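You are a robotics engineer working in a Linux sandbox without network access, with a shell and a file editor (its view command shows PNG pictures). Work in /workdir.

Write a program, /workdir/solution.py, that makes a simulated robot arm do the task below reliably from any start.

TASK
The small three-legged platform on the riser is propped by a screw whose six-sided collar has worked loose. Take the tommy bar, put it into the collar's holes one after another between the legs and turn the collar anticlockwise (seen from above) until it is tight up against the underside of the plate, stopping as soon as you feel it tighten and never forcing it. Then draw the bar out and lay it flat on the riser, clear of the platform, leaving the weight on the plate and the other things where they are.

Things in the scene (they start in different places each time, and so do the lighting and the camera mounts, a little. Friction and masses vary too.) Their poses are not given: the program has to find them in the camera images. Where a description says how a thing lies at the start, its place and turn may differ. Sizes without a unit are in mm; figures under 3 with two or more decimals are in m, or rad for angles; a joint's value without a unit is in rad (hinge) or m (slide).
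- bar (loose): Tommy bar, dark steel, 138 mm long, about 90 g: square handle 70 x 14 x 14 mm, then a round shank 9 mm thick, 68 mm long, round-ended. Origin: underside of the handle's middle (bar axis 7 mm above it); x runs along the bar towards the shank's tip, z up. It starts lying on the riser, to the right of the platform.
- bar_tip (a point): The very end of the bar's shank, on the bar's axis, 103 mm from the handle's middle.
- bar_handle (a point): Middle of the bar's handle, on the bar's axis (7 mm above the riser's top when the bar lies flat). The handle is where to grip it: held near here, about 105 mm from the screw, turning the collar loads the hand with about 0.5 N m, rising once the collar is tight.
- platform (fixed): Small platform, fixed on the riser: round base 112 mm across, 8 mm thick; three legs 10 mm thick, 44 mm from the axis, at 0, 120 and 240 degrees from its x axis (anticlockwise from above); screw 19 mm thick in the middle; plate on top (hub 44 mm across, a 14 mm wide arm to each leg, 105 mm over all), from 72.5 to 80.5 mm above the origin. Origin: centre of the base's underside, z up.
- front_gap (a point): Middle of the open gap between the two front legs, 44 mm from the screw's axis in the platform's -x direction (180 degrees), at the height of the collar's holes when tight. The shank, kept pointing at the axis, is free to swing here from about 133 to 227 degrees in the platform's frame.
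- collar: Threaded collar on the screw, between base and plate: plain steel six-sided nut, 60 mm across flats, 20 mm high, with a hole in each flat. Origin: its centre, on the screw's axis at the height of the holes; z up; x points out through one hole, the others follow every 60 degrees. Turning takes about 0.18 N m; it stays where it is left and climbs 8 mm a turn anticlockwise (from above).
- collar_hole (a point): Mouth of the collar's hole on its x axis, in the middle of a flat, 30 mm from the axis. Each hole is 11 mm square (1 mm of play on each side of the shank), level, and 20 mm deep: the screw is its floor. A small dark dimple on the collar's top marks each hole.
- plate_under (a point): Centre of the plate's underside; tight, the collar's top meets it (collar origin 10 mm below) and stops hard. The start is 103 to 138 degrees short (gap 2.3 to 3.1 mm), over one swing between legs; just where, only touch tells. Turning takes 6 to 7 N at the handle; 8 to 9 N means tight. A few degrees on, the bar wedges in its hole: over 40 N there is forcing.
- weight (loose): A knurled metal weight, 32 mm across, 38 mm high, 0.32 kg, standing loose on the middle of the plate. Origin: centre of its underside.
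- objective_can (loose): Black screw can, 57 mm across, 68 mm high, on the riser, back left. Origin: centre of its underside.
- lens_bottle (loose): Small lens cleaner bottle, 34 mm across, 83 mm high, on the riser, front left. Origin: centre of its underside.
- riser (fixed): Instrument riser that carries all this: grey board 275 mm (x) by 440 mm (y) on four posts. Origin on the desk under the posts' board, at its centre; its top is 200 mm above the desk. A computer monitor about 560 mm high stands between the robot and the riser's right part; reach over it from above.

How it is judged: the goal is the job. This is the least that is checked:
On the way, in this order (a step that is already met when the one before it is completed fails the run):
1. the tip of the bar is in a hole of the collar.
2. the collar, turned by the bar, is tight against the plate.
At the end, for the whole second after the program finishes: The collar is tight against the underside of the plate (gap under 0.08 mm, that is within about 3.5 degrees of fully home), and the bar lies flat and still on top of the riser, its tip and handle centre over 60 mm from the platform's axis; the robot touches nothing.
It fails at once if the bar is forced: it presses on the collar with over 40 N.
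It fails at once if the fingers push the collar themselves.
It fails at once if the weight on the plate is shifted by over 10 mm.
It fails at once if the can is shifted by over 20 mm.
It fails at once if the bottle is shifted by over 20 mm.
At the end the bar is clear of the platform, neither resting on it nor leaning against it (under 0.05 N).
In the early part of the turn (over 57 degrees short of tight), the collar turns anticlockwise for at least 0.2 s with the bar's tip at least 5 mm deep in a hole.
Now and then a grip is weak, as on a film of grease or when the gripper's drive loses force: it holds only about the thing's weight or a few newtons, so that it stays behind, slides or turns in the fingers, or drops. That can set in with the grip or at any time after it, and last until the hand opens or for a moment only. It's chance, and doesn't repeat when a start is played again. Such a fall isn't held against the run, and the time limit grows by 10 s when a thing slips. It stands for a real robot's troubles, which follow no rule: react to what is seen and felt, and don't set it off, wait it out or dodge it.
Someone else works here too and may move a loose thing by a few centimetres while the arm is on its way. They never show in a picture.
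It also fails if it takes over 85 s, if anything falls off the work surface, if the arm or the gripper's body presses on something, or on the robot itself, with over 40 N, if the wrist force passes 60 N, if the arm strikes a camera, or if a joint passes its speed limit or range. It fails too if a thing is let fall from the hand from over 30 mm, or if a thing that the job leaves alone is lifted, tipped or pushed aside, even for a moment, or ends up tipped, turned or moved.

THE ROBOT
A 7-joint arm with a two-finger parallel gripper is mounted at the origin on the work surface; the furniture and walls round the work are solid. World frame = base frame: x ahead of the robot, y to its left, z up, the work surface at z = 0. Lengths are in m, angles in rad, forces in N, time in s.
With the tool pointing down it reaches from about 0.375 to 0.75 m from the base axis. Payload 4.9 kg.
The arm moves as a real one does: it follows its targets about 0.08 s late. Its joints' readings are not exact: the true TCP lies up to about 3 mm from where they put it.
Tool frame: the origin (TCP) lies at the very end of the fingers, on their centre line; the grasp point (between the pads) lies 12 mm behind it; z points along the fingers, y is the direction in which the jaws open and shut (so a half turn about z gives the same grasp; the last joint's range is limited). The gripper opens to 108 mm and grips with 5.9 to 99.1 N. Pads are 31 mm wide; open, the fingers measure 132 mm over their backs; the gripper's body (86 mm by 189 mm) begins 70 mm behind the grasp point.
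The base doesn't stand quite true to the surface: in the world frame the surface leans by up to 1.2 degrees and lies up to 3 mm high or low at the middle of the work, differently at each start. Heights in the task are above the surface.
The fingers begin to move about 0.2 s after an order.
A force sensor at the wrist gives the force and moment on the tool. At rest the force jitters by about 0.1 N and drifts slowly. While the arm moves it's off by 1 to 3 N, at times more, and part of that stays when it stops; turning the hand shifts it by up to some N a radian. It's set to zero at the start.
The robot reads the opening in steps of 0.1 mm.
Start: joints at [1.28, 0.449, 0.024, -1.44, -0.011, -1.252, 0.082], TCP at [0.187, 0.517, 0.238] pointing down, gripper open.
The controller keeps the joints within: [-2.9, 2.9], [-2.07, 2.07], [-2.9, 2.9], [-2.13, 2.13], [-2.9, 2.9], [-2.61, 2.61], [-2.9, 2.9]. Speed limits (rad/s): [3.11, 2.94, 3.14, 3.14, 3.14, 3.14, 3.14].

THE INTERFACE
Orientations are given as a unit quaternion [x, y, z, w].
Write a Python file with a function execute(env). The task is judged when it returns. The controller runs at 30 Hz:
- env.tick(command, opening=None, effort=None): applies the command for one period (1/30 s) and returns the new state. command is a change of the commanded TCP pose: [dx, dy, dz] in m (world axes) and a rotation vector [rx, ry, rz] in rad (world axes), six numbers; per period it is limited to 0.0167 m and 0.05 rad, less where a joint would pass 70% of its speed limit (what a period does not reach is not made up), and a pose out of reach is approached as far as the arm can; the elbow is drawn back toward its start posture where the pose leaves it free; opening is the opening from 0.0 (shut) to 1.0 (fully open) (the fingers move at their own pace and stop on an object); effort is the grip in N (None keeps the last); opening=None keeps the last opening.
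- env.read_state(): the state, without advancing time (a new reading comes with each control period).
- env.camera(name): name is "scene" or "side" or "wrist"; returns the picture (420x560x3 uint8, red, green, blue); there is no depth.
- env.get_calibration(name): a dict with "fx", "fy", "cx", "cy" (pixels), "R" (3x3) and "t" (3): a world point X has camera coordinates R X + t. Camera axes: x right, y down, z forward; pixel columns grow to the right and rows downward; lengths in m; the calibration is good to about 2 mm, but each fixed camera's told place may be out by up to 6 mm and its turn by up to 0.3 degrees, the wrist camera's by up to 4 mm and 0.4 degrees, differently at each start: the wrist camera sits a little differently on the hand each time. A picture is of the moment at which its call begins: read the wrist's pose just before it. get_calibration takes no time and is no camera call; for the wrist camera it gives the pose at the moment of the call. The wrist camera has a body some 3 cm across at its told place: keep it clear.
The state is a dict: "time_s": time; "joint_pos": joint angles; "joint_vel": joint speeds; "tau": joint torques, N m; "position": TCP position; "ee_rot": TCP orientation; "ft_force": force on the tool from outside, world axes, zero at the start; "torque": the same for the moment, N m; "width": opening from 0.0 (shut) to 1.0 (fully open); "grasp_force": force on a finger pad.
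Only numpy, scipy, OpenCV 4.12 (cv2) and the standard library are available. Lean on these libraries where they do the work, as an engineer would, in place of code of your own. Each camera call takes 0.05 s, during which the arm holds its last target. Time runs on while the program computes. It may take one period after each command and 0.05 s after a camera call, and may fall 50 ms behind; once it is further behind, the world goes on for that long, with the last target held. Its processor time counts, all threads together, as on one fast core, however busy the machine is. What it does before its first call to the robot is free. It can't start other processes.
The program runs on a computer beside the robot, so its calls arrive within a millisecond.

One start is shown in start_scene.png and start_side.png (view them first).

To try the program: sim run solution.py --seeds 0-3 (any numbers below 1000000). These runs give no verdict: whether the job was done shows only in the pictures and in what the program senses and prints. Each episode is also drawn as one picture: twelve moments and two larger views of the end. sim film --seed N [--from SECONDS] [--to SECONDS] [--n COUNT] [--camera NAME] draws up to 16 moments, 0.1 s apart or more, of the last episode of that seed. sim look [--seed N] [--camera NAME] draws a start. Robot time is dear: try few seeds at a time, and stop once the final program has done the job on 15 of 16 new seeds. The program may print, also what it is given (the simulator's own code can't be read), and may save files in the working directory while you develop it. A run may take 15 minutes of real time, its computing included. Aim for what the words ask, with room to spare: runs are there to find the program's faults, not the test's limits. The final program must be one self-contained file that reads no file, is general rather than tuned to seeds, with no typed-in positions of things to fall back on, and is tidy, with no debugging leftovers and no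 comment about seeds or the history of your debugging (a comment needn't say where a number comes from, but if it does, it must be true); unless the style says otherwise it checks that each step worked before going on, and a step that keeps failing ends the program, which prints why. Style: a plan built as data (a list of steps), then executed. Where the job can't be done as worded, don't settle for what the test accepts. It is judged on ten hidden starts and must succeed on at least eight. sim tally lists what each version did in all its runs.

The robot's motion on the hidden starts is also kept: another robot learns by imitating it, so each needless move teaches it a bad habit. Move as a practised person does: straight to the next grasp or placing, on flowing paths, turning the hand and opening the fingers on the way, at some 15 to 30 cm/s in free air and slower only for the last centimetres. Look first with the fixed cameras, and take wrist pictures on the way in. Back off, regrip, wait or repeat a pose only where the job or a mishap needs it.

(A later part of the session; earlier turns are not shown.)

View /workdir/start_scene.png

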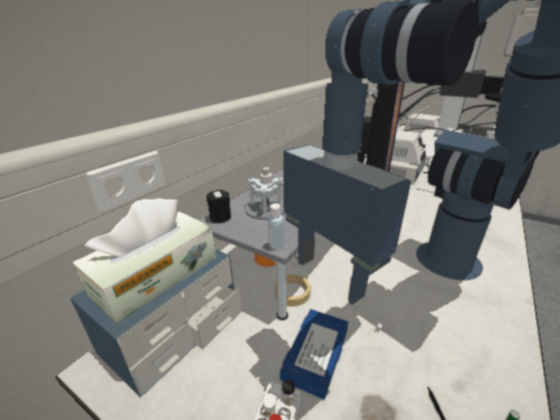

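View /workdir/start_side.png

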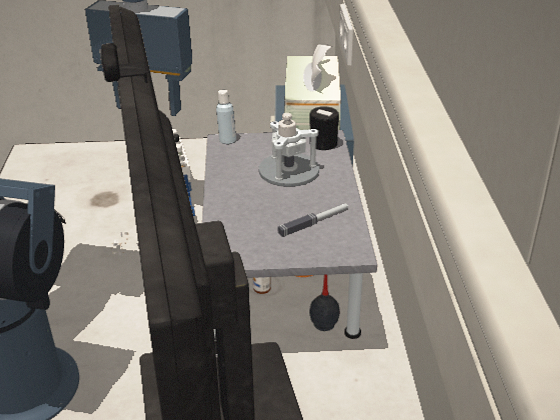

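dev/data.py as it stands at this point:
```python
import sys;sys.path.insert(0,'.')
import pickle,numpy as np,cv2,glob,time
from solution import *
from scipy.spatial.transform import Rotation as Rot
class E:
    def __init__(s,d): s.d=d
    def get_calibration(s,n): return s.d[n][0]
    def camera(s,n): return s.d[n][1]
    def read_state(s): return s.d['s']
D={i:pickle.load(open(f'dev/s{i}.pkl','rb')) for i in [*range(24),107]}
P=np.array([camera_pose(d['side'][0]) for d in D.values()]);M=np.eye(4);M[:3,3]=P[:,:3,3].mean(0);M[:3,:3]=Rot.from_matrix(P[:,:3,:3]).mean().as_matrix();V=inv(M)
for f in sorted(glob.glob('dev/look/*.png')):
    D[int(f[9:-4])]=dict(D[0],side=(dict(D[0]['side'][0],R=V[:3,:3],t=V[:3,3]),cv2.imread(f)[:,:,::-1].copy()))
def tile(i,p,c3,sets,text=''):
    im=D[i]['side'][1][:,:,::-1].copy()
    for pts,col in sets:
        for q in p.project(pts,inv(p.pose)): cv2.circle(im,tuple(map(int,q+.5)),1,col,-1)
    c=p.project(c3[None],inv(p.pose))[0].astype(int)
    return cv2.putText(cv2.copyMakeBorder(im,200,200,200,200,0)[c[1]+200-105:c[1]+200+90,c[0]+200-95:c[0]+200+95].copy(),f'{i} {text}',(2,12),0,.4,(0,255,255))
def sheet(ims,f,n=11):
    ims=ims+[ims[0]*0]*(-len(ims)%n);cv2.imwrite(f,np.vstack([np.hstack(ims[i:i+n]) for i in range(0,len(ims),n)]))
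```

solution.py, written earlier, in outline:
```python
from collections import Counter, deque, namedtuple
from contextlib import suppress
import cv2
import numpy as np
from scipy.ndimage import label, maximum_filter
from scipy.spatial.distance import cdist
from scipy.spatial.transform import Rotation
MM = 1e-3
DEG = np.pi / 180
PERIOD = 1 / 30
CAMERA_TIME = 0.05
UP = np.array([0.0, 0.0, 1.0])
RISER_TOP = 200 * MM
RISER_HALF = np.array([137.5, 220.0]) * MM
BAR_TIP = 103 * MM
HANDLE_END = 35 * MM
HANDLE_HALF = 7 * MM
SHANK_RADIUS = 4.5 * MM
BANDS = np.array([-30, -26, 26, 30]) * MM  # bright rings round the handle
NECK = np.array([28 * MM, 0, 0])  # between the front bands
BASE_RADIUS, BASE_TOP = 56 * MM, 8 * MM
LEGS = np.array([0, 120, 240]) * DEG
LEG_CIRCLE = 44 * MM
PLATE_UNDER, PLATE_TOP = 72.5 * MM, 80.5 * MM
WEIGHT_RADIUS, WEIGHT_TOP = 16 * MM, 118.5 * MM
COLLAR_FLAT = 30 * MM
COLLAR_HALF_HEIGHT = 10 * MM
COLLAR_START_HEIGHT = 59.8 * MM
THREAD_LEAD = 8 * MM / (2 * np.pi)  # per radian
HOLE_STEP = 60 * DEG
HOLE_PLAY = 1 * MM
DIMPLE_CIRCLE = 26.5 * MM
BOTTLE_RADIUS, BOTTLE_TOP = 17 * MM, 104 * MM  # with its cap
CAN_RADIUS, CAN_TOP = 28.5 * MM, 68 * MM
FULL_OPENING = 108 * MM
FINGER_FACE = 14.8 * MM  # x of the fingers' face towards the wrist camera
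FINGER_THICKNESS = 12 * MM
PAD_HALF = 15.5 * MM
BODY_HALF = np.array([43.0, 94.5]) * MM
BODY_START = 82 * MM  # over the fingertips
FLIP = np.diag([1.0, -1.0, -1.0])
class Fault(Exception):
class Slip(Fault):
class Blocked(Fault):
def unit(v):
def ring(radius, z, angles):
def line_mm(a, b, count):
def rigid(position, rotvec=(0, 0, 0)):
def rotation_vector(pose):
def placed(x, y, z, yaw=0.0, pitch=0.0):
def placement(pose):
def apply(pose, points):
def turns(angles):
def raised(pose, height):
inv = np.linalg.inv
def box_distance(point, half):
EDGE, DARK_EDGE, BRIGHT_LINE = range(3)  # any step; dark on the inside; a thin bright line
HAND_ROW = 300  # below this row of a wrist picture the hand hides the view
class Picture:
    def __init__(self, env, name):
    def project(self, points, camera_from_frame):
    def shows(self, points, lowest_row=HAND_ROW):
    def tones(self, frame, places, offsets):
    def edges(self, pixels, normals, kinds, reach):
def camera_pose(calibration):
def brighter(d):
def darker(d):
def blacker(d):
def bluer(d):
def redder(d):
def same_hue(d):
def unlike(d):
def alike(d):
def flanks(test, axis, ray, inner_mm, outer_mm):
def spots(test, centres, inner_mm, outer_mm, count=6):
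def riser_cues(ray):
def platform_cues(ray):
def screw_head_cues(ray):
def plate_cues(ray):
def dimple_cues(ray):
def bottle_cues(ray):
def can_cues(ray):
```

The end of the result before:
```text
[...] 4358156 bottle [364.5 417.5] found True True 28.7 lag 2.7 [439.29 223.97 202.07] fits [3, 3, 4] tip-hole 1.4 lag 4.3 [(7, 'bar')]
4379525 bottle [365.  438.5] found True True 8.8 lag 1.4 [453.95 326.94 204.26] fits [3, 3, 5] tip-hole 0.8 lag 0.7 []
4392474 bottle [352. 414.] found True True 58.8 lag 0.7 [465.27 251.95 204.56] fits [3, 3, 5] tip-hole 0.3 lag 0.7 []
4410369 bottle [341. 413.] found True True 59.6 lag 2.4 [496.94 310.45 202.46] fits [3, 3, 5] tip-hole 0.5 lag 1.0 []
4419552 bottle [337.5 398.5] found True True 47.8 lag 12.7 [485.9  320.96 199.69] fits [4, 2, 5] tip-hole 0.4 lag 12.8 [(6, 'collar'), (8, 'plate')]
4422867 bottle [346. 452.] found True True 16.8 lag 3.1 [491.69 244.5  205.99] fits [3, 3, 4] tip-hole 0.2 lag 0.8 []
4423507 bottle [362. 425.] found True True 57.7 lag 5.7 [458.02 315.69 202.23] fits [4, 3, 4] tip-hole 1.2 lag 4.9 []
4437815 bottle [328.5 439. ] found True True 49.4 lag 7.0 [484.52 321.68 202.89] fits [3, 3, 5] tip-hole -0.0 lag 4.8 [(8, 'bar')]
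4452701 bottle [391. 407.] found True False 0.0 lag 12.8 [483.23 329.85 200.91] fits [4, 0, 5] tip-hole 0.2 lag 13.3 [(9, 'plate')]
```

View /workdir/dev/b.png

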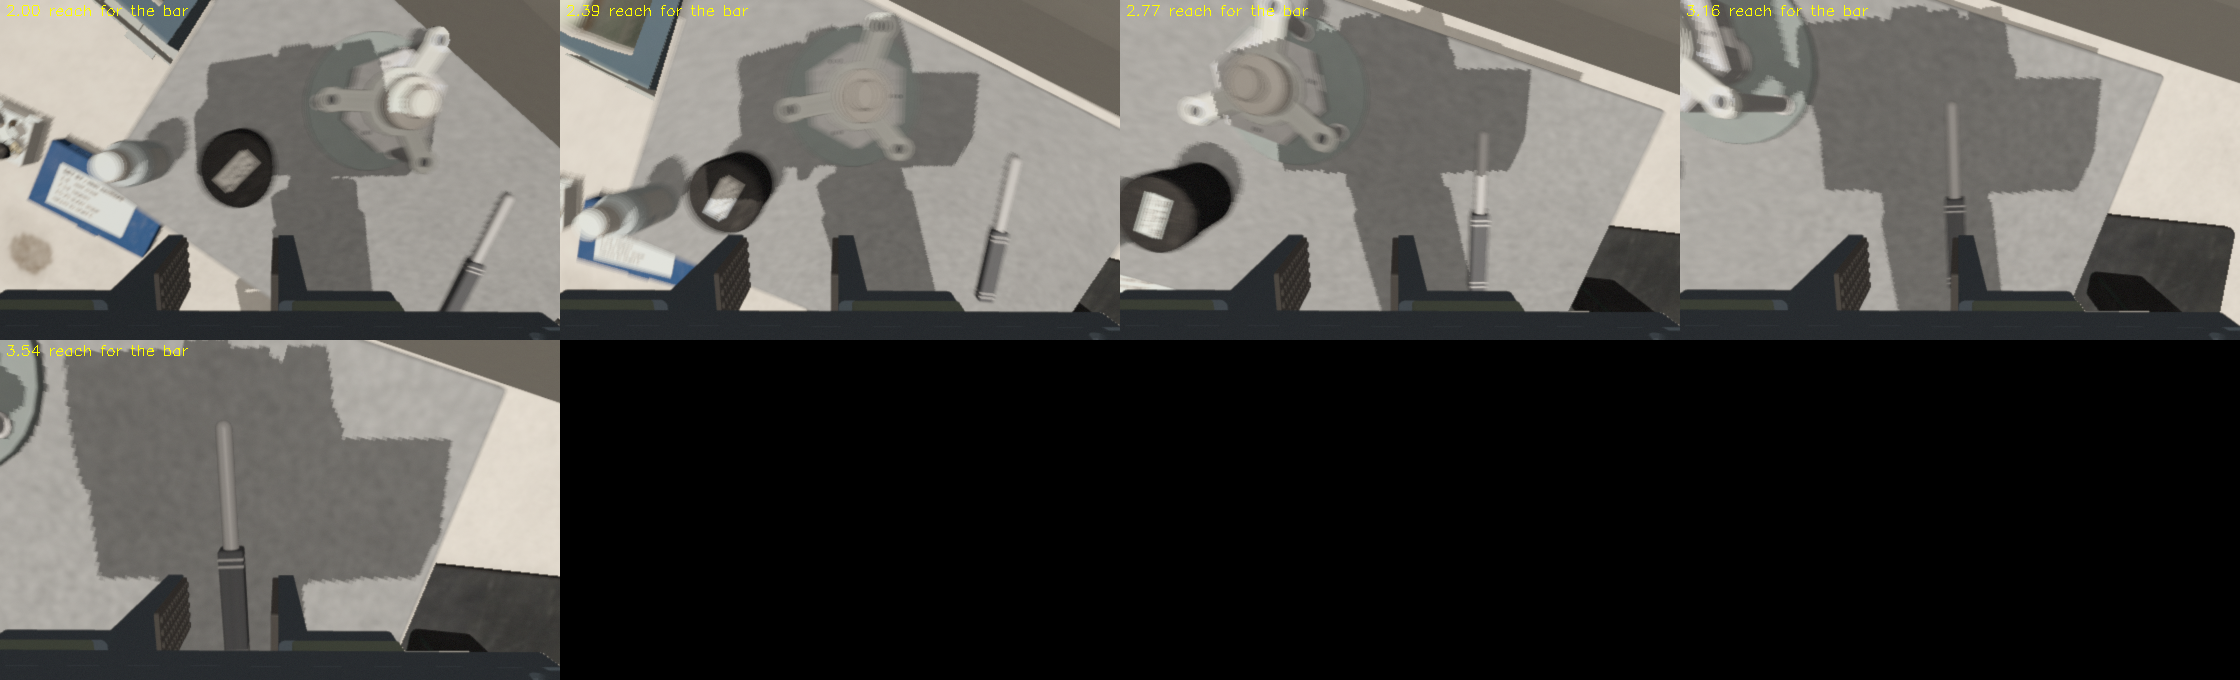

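```bash
cd /workdir && awk 'length>105{print FNR": "length}' solution.py; md5sum solution.py; sim run solution.py --seeds 116-121 | grep -v drawn
```

```text
9f5aec068eca35cdff30757625c9c3b6  solution.py
seed 116: ran (16.3 s, 0.25 s of it while the program computed)
  peaks (forces smoothed over 0.04 s; joint_speed as a share of its limit): {'wrist_N': 7.09, 'joint_speed': 0.48}
  printed:
    11.1 s, bring it to a hole: the bottle or the can stands in the way of the swing
    Giving up: the step 'bring it to a hole' cannot be done.
seed 117: ran (22.36 s, 0.26 s of it while the program computed)
  peaks (forces smoothed over 0.04 s; joint_speed as a share of its limit): {'wrist_N': 9.73, 'joint_speed': 0.55}; upsets: ['bar was moved 29 mm at 1.9 s']
  printed:
    Done: the collar turned under 6.8 N and came tight after 127 degrees; the bar lies on the riser.
seed 118: ran (23.8 s, 0.2 s of it while the program computed)
  peaks (forces smoothed over 0.04 s; joint_speed as a share of its limit): {'wrist_N': 9.95, 'joint_speed': 0.54}; upsets: ['bar was moved 15 mm at 2.2 s']
  printed:
    Done: the collar turned under 6.9 N and came tight after 136 degrees; the bar lies on the riser.
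seed 119: ran (31.94 s, 0.21 s of it while the program computed)
  peaks (forces smoothed over 0.04 s; joint_speed as a share of its limit): {'wrist_N': 14.37, 'joint_speed': 0.55}; upsets: ['bar was moved 27 mm at 2.4 s']
  printed:
    5.3 s, bring it to a hole: the bar has moved in the fingers
    Done: the collar turned under 6.8 N and came tight after 137 degrees; the bar lies on the riser.
seed 120: ran (19.11 s, 0.26 s of it while the program computed)
  peaks (forces smoothed over 0.04 s; joint_speed as a share of its limit): {'wrist_N': 9.63, 'joint_speed': 0.58}
  printed:
    Done: the collar turned under 7.0 N and came tight after 118 degrees; the bar lies on the riser.
seed 121: ran (21.82 s, 0.27 s of it while the program computed)
  peaks (forces smoothed over 0.04 s; joint_speed as a share of its limit): {'wrist_N': 10.12, 'joint_speed': 0.55}; upsets: ['bar was moved 15 mm at 2.4 s']
  printed:
    Done: the collar turned under 6.9 N and came tight after 110 degrees; the bar lies on the riser.
6 run
```

```bash
cd /workdir && f=$(sim film --seed 116 --from 1.2 --to 11.2 --n 16 --camera wrist | sed 's/picture: //'); cp $f dev/a.png; f=$(sim look --seed 116 --camera side | sed 's/picture: //'); mv $f dev/look/116.png; python3 - <<'E'
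import sys;sys.path.insert(0,'dev')
from data import *
import solution as S
se=S.search
def s2(*a,**k):
    m=se(*a,**k);print(a[2].__name__,m);return m
S.search=s2;e=E(D[116]);Scene(e,Arm(e))
cv2.imwrite('dev/b.png',cv2.resize(cv2.imread('dev/look/116.png')[70:310,180:400],None,fx=3,fy=3,interpolation=cv2.INTER_CUBIC))
E
sim tally | tail -1
```

View /workdir/dev/a.png

View /workdir/dev/b.png

```text
platform_cues Match(place=array([0.474, 0.39 , 0.2  ]), yaw=np.float64(0.2617993877991494), score=np.float32(0.5528876))
riser_cues Match(place=array([0.4445, 0.278 , 0.2   ]), yaw=0.0, score=np.float32(0.53539443))
can_cues Match(place=array([0.375, 0.327, 0.2  ]), yaw=0.0, score=np.float32(0.8037493))
bottle_cues Match(place=array([0.363, 0.473, 0.2  ]), yaw=0.0, score=np.float32(0.49791035))
bar_cues Match(place=array([0.427, 0.154, 0.207]), yaw=np.float64(0.7853981633974483), score=np.float32(0.7026448))
version 13, solution.py as it stands: 6 runs, on seeds 116-121; peak wrist force 14 N, highest fall 0 mm, largest shift of a thing to be left alone 0 mm
```

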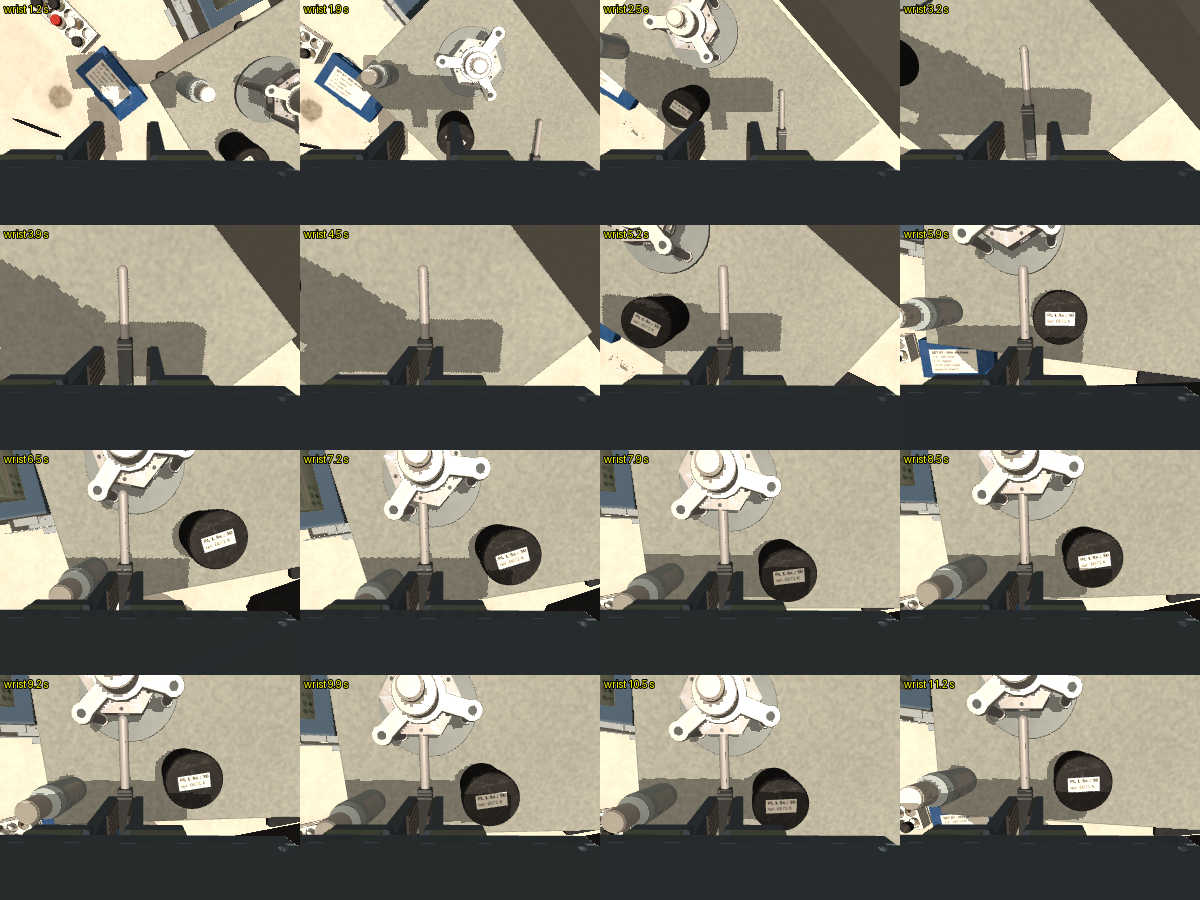

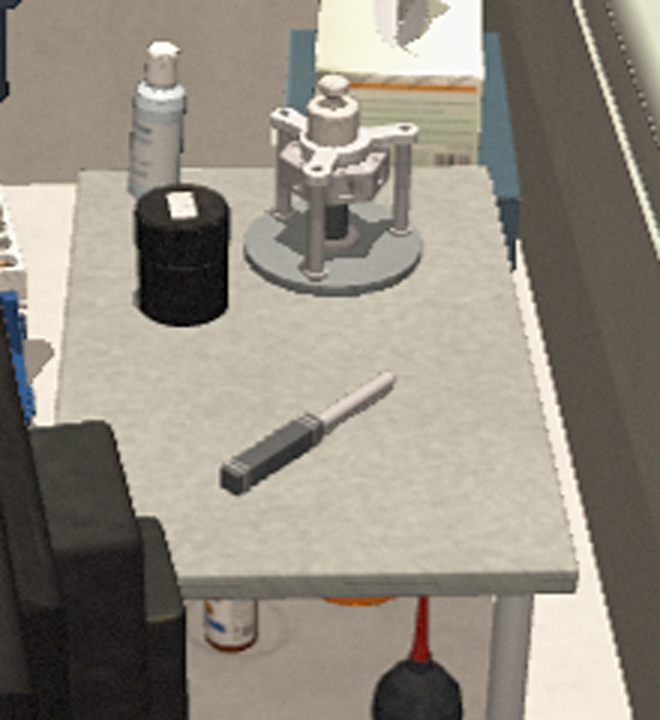

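```bash
cd /workdir && sim run solution.py --seeds 122-126 | grep -v drawn; f=$(sim film --seed 119 --from 4.4 --to 14 --n 16 --camera wrist | sed 's/picture: //'); cp $f dev/a.png
```

View /workdir/dev/a.png

```text
seed 122: ran (23.15 s, 0.22 s of it while the program computed)
  peaks (forces smoothed over 0.04 s; joint_speed as a share of its limit): {'wrist_N': 9.32, 'joint_speed': 0.55}; upsets: ['bar was moved 25 mm at 2.2 s']
  printed:
    Done: the collar turned under 6.8 N and came tight after 120 degrees; the bar lies on the riser.
seed 123: ran (22.74 s, 0.29 s of it while the program computed)
  peaks (forces smoothed over 0.04 s; joint_speed as a share of its limit): {'wrist_N': 9.92, 'joint_speed': 0.54}; upsets: ['bar was moved 18 mm at 1.9 s']
  printed:
    Done: the collar turned under 6.8 N and came tight after 110 degrees; the bar lies on the riser.
seed 124: ran (18.46 s, 0.24 s of it while the program computed)
  peaks (forces smoothed over 0.04 s; joint_speed as a share of its limit): {'wrist_N': 9.82, 'joint_speed': 0.58}
  printed:
    Done: the collar turned under 7.0 N and came tight after 105 degrees; the bar lies on the riser.
seed 125: ran (22.57 s, 0.25 s of it while the program computed)
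  peaks (forces smoothed over 0.04 s; joint_speed as a share of its limit): {'wrist_N': 9.24, 'joint_speed': 0.53}; upsets: ['bar was moved 32 mm at 2.0 s']
  printed:
    Done: the collar turned under 6.9 N and came tight after 111 degrees; the bar lies on the riser.
seed 126: ran (23.72 s, 0.18 s of it while the program computed)
  peaks (forces smoothed over 0.04 s; joint_speed as a share of its limit): {'wrist_N': 9.97, 'joint_speed': 0.57}; upsets: ['bar was moved 18 mm at 2.3 s']
  printed:
    Done: the collar turned under 6.9 N and came tight after 134 degrees; the bar lies on the riser.
5 run
```

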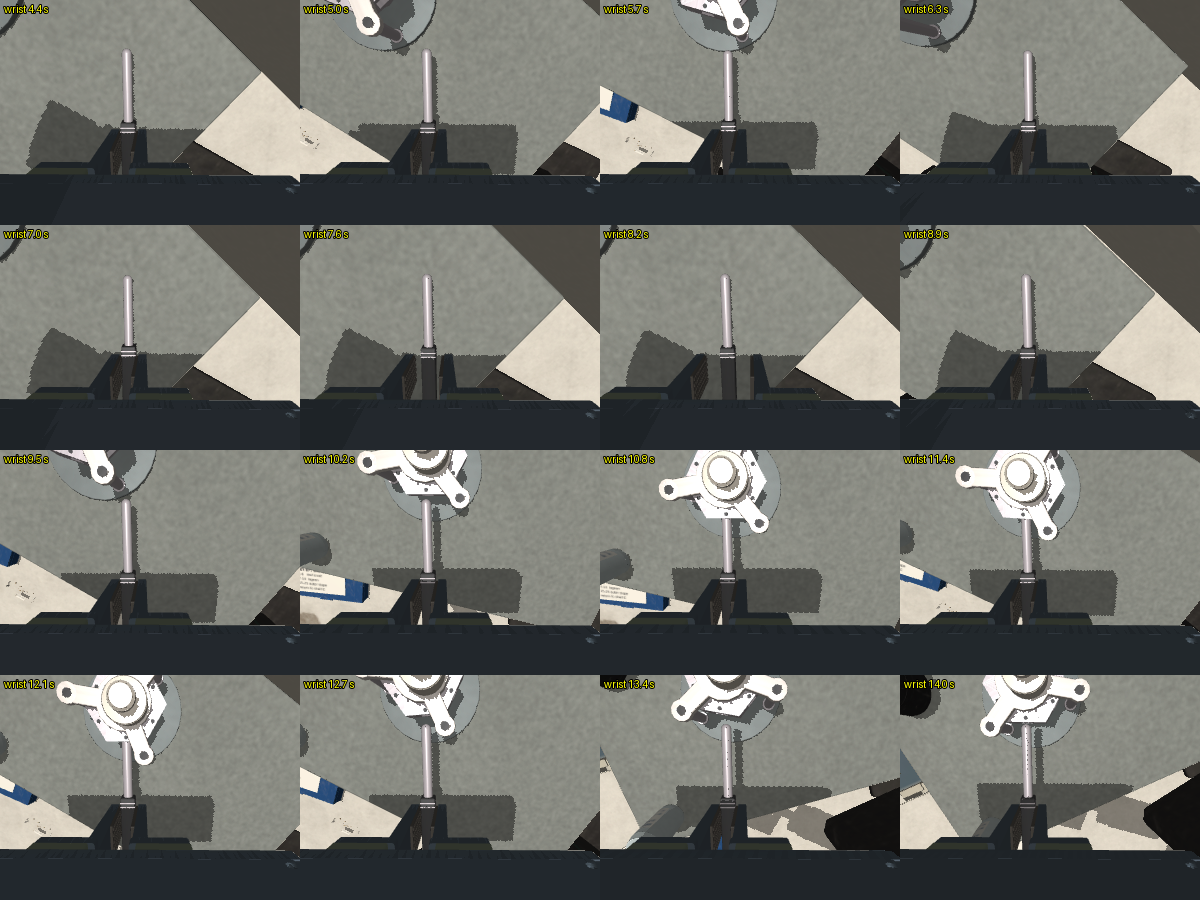

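```bash
cd /workdir && sim run solution.py --seeds 127-131; md5sum solution.py; sim tally | tail -3
```

```text
seed 127: ran (22.22 s, 0.26 s of it while the program computed)
  peaks (forces smoothed over 0.04 s; joint_speed as a share of its limit): {'wrist_N': 9.99, 'joint_speed': 0.58}
  printed:
    Done: the collar turned under 6.9 N and came tight after 117 degrees; the bar lies on the riser.
seed 128: ran (23.12 s, 0.27 s of it while the program computed)
  peaks (forces smoothed over 0.04 s; joint_speed as a share of its limit): {'wrist_N': 19.7, 'joint_speed': 0.54}
  printed:
    Done: the collar turned under 6.9 N and came tight after 117 degrees; the bar lies on the riser.
seed 129: ran (18.72 s, 0.24 s of it while the program computed)
  peaks (forces smoothed over 0.04 s; joint_speed as a share of its limit): {'wrist_N': 8.81, 'joint_speed': 0.58}
  printed:
    Done: the collar turned under 6.9 N and came tight after 110 degrees; the bar lies on the riser.
seed 130: ran (22.84 s, 0.26 s of it while the program computed)
  peaks (forces smoothed over 0.04 s; joint_speed as a share of its limit): {'wrist_N': 9.09, 'joint_speed': 0.56}; upsets: ['bar was moved 34 mm at 1.8 s']
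  printed:
    4.1 s, bring it to a hole: the bar could only be gripped awkwardly where it was
    Done: the collar turned under 7.1 N and came tight after 122 degrees; the bar lies on the riser.
seed 131: ran (22.57 s, 0.28 s of it while the program computed)
  peaks (forces smoothed over 0.04 s; joint_speed as a share of its limit): {'wrist_N': 9.84, 'joint_speed': 0.55}
  printed:
    Done: the collar turned under 6.9 N and came tight after 104 degrees; the bar lies on the riser.
seed 127 drawn, picture: /workdir/pics/film_90_127.png
seed 128 drawn, picture: /workdir/pics/film_90_128.png
seed 129 drawn, picture: /workdir/pics/film_90_129.png
seed 130 drawn, picture: /workdir/pics/film_90_130.png
seed 131 drawn, picture: /workdir/pics/film_90_131.png
5 run
9f5aec068eca35cdff30757625c9c3b6  solution.py
version 11, dev/rec_short.py: 1 runs, on seeds 112; peak wrist force 4 N, highest fall 0 mm, largest shift of a thing to be left alone 0 mm
version 12, dev/rec.py: 2 runs, on seeds 112,268; peak wrist force 11 N, highest fall 0 mm, largest shift of a thing to be left alone 0 mm
version 13, solution.py as it stands: 16 runs, on seeds 116-131; peak wrist force 20 N, highest fall 0 mm, largest shift of a thing to be left alone 0 mm
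```

```bash
cd /workdir && python3 - <<'E'
import cv2,glob,numpy as np,os
ims=[]
for s in range(116,132):
    f=max(glob.glob(f'pics/film_*_{s}.png'),key=os.path.getmtime);im=cv2.imread(f)[675:]
    t=np.hstack([cv2.resize(im[:330,:600],None,fx=.55,fy=.55,interpolation=cv2.INTER_AREA),cv2.resize(im[50:340,770:1030],(163,182),interpolation=cv2.INTER_AREA)])
    ims.append(cv2.putText(t,str(s),(5,175),0,.6,(0,255,255),2))
cv2.imwrite('dev/a.png',np.vstack([np.hstack(ims[i:i+4]) for i in range(0,16,4)]))
E
f=$(sim film --seed 128 --from 3 --to 22 --n 16 --camera wrist | sed 's/picture: //'); cp $f dev/b.png
```

View /workdir/dev/a.png

View /workdir/dev/b.png

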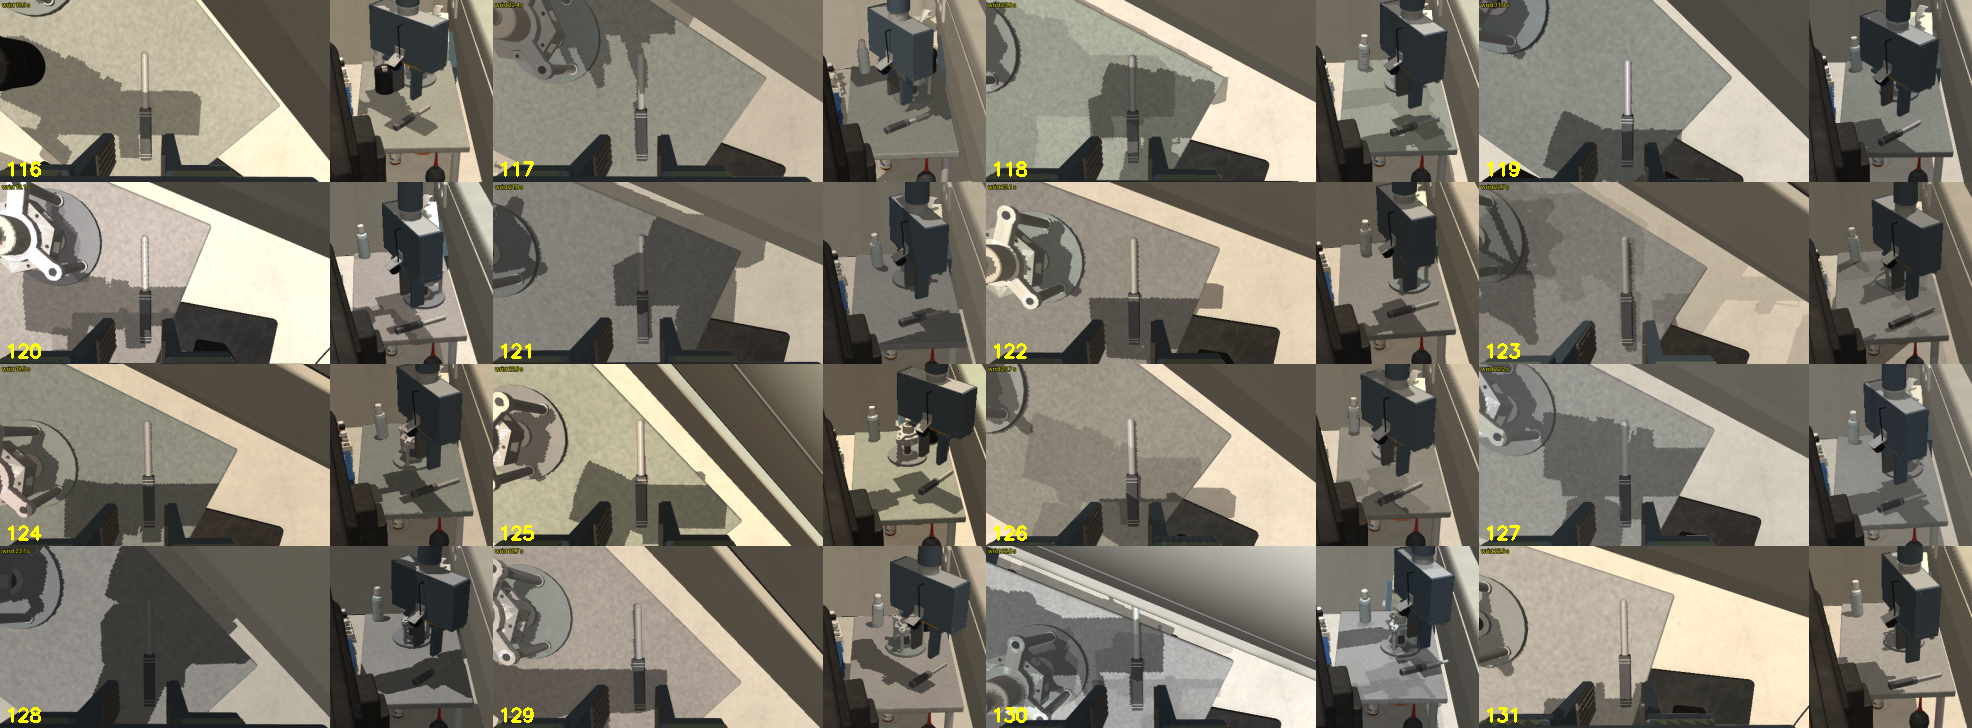

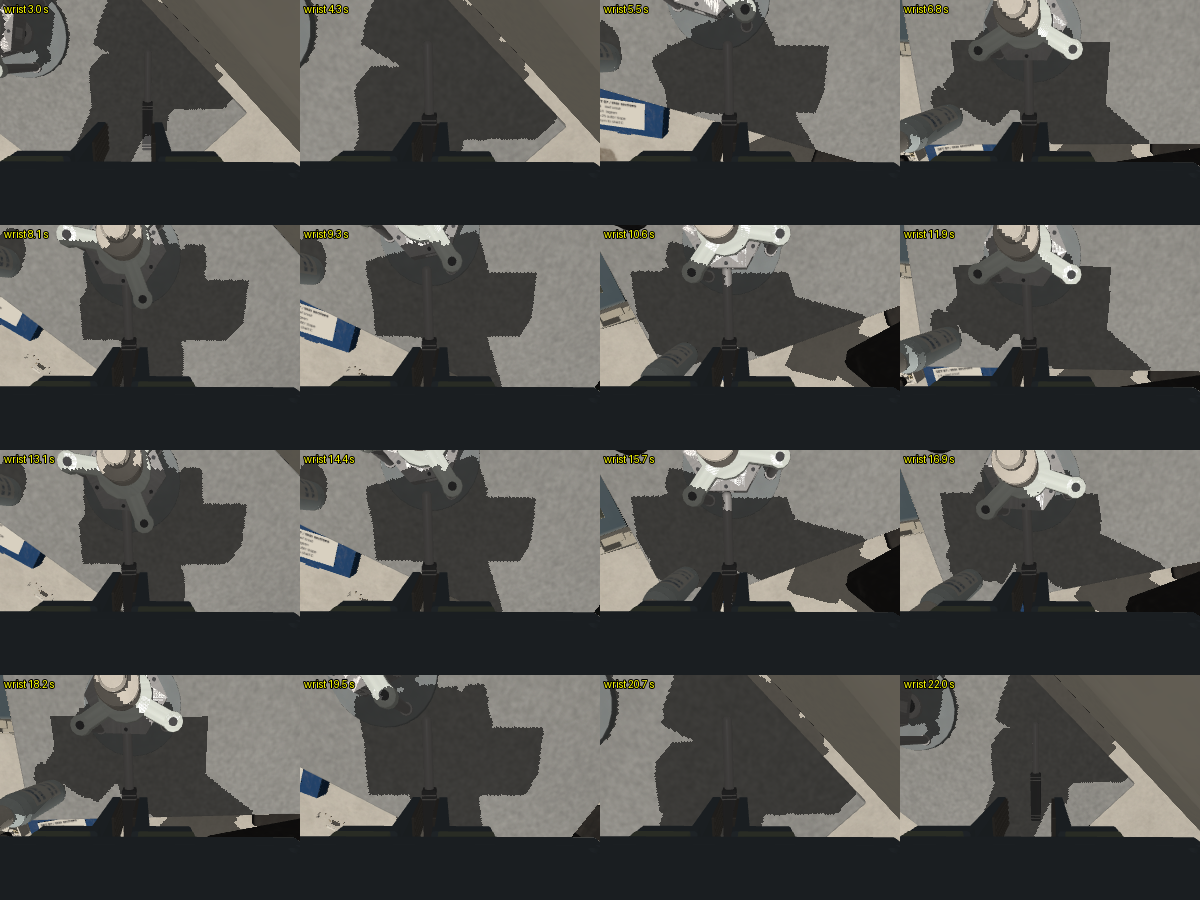

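View /workdir/pics/film_90_130.png

```bash
cd /workdir && grep -nE "seed|debug|TODO|open\(|pickle|print\(" solution.py; grep -E "^(import|from)" solution.py; wc -l solution.py; md5sum solution.py
```

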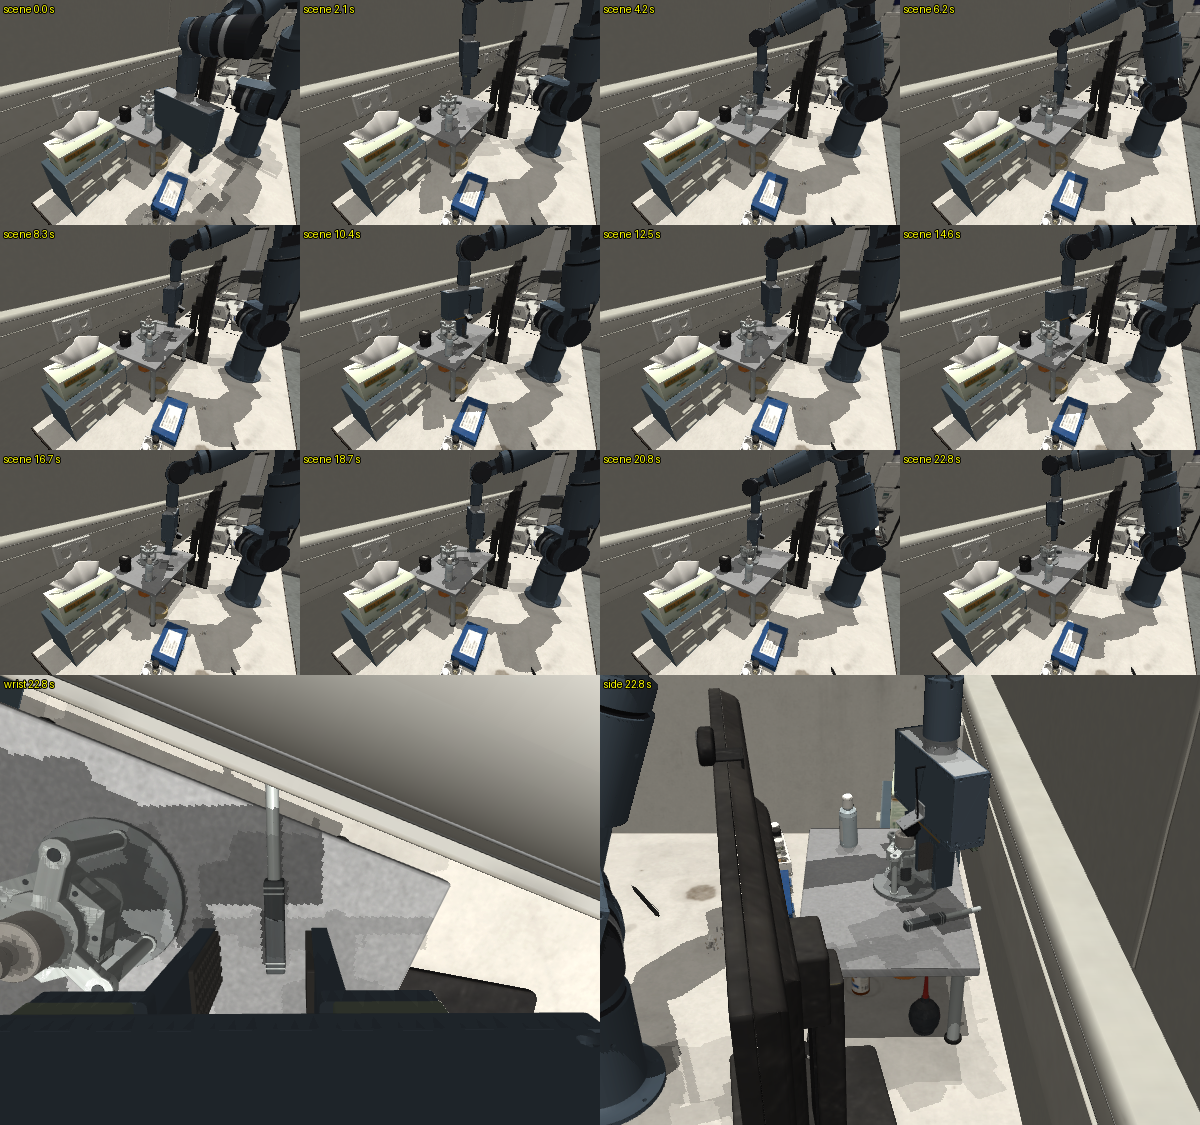

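```text
1605:            print(f"{job.arm.time:.1f} s, {step.name}: {fault}")
1608:                print(f"Giving up: the step '{step.name}' cannot be done.")
1611:    print(f"Done: the collar turned under {job.turning_force:.1f} N and came tight after "
from collections import Counter, deque, namedtuple
from contextlib import suppress
import cv2
import numpy as np
from scipy.ndimage import label, maximum_filter
from scipy.spatial.distance import cdist
from scipy.spatial.transform import Rotation
1612 solution.py
9f5aec068eca35cdff30757625c9c3b6  solution.py
```

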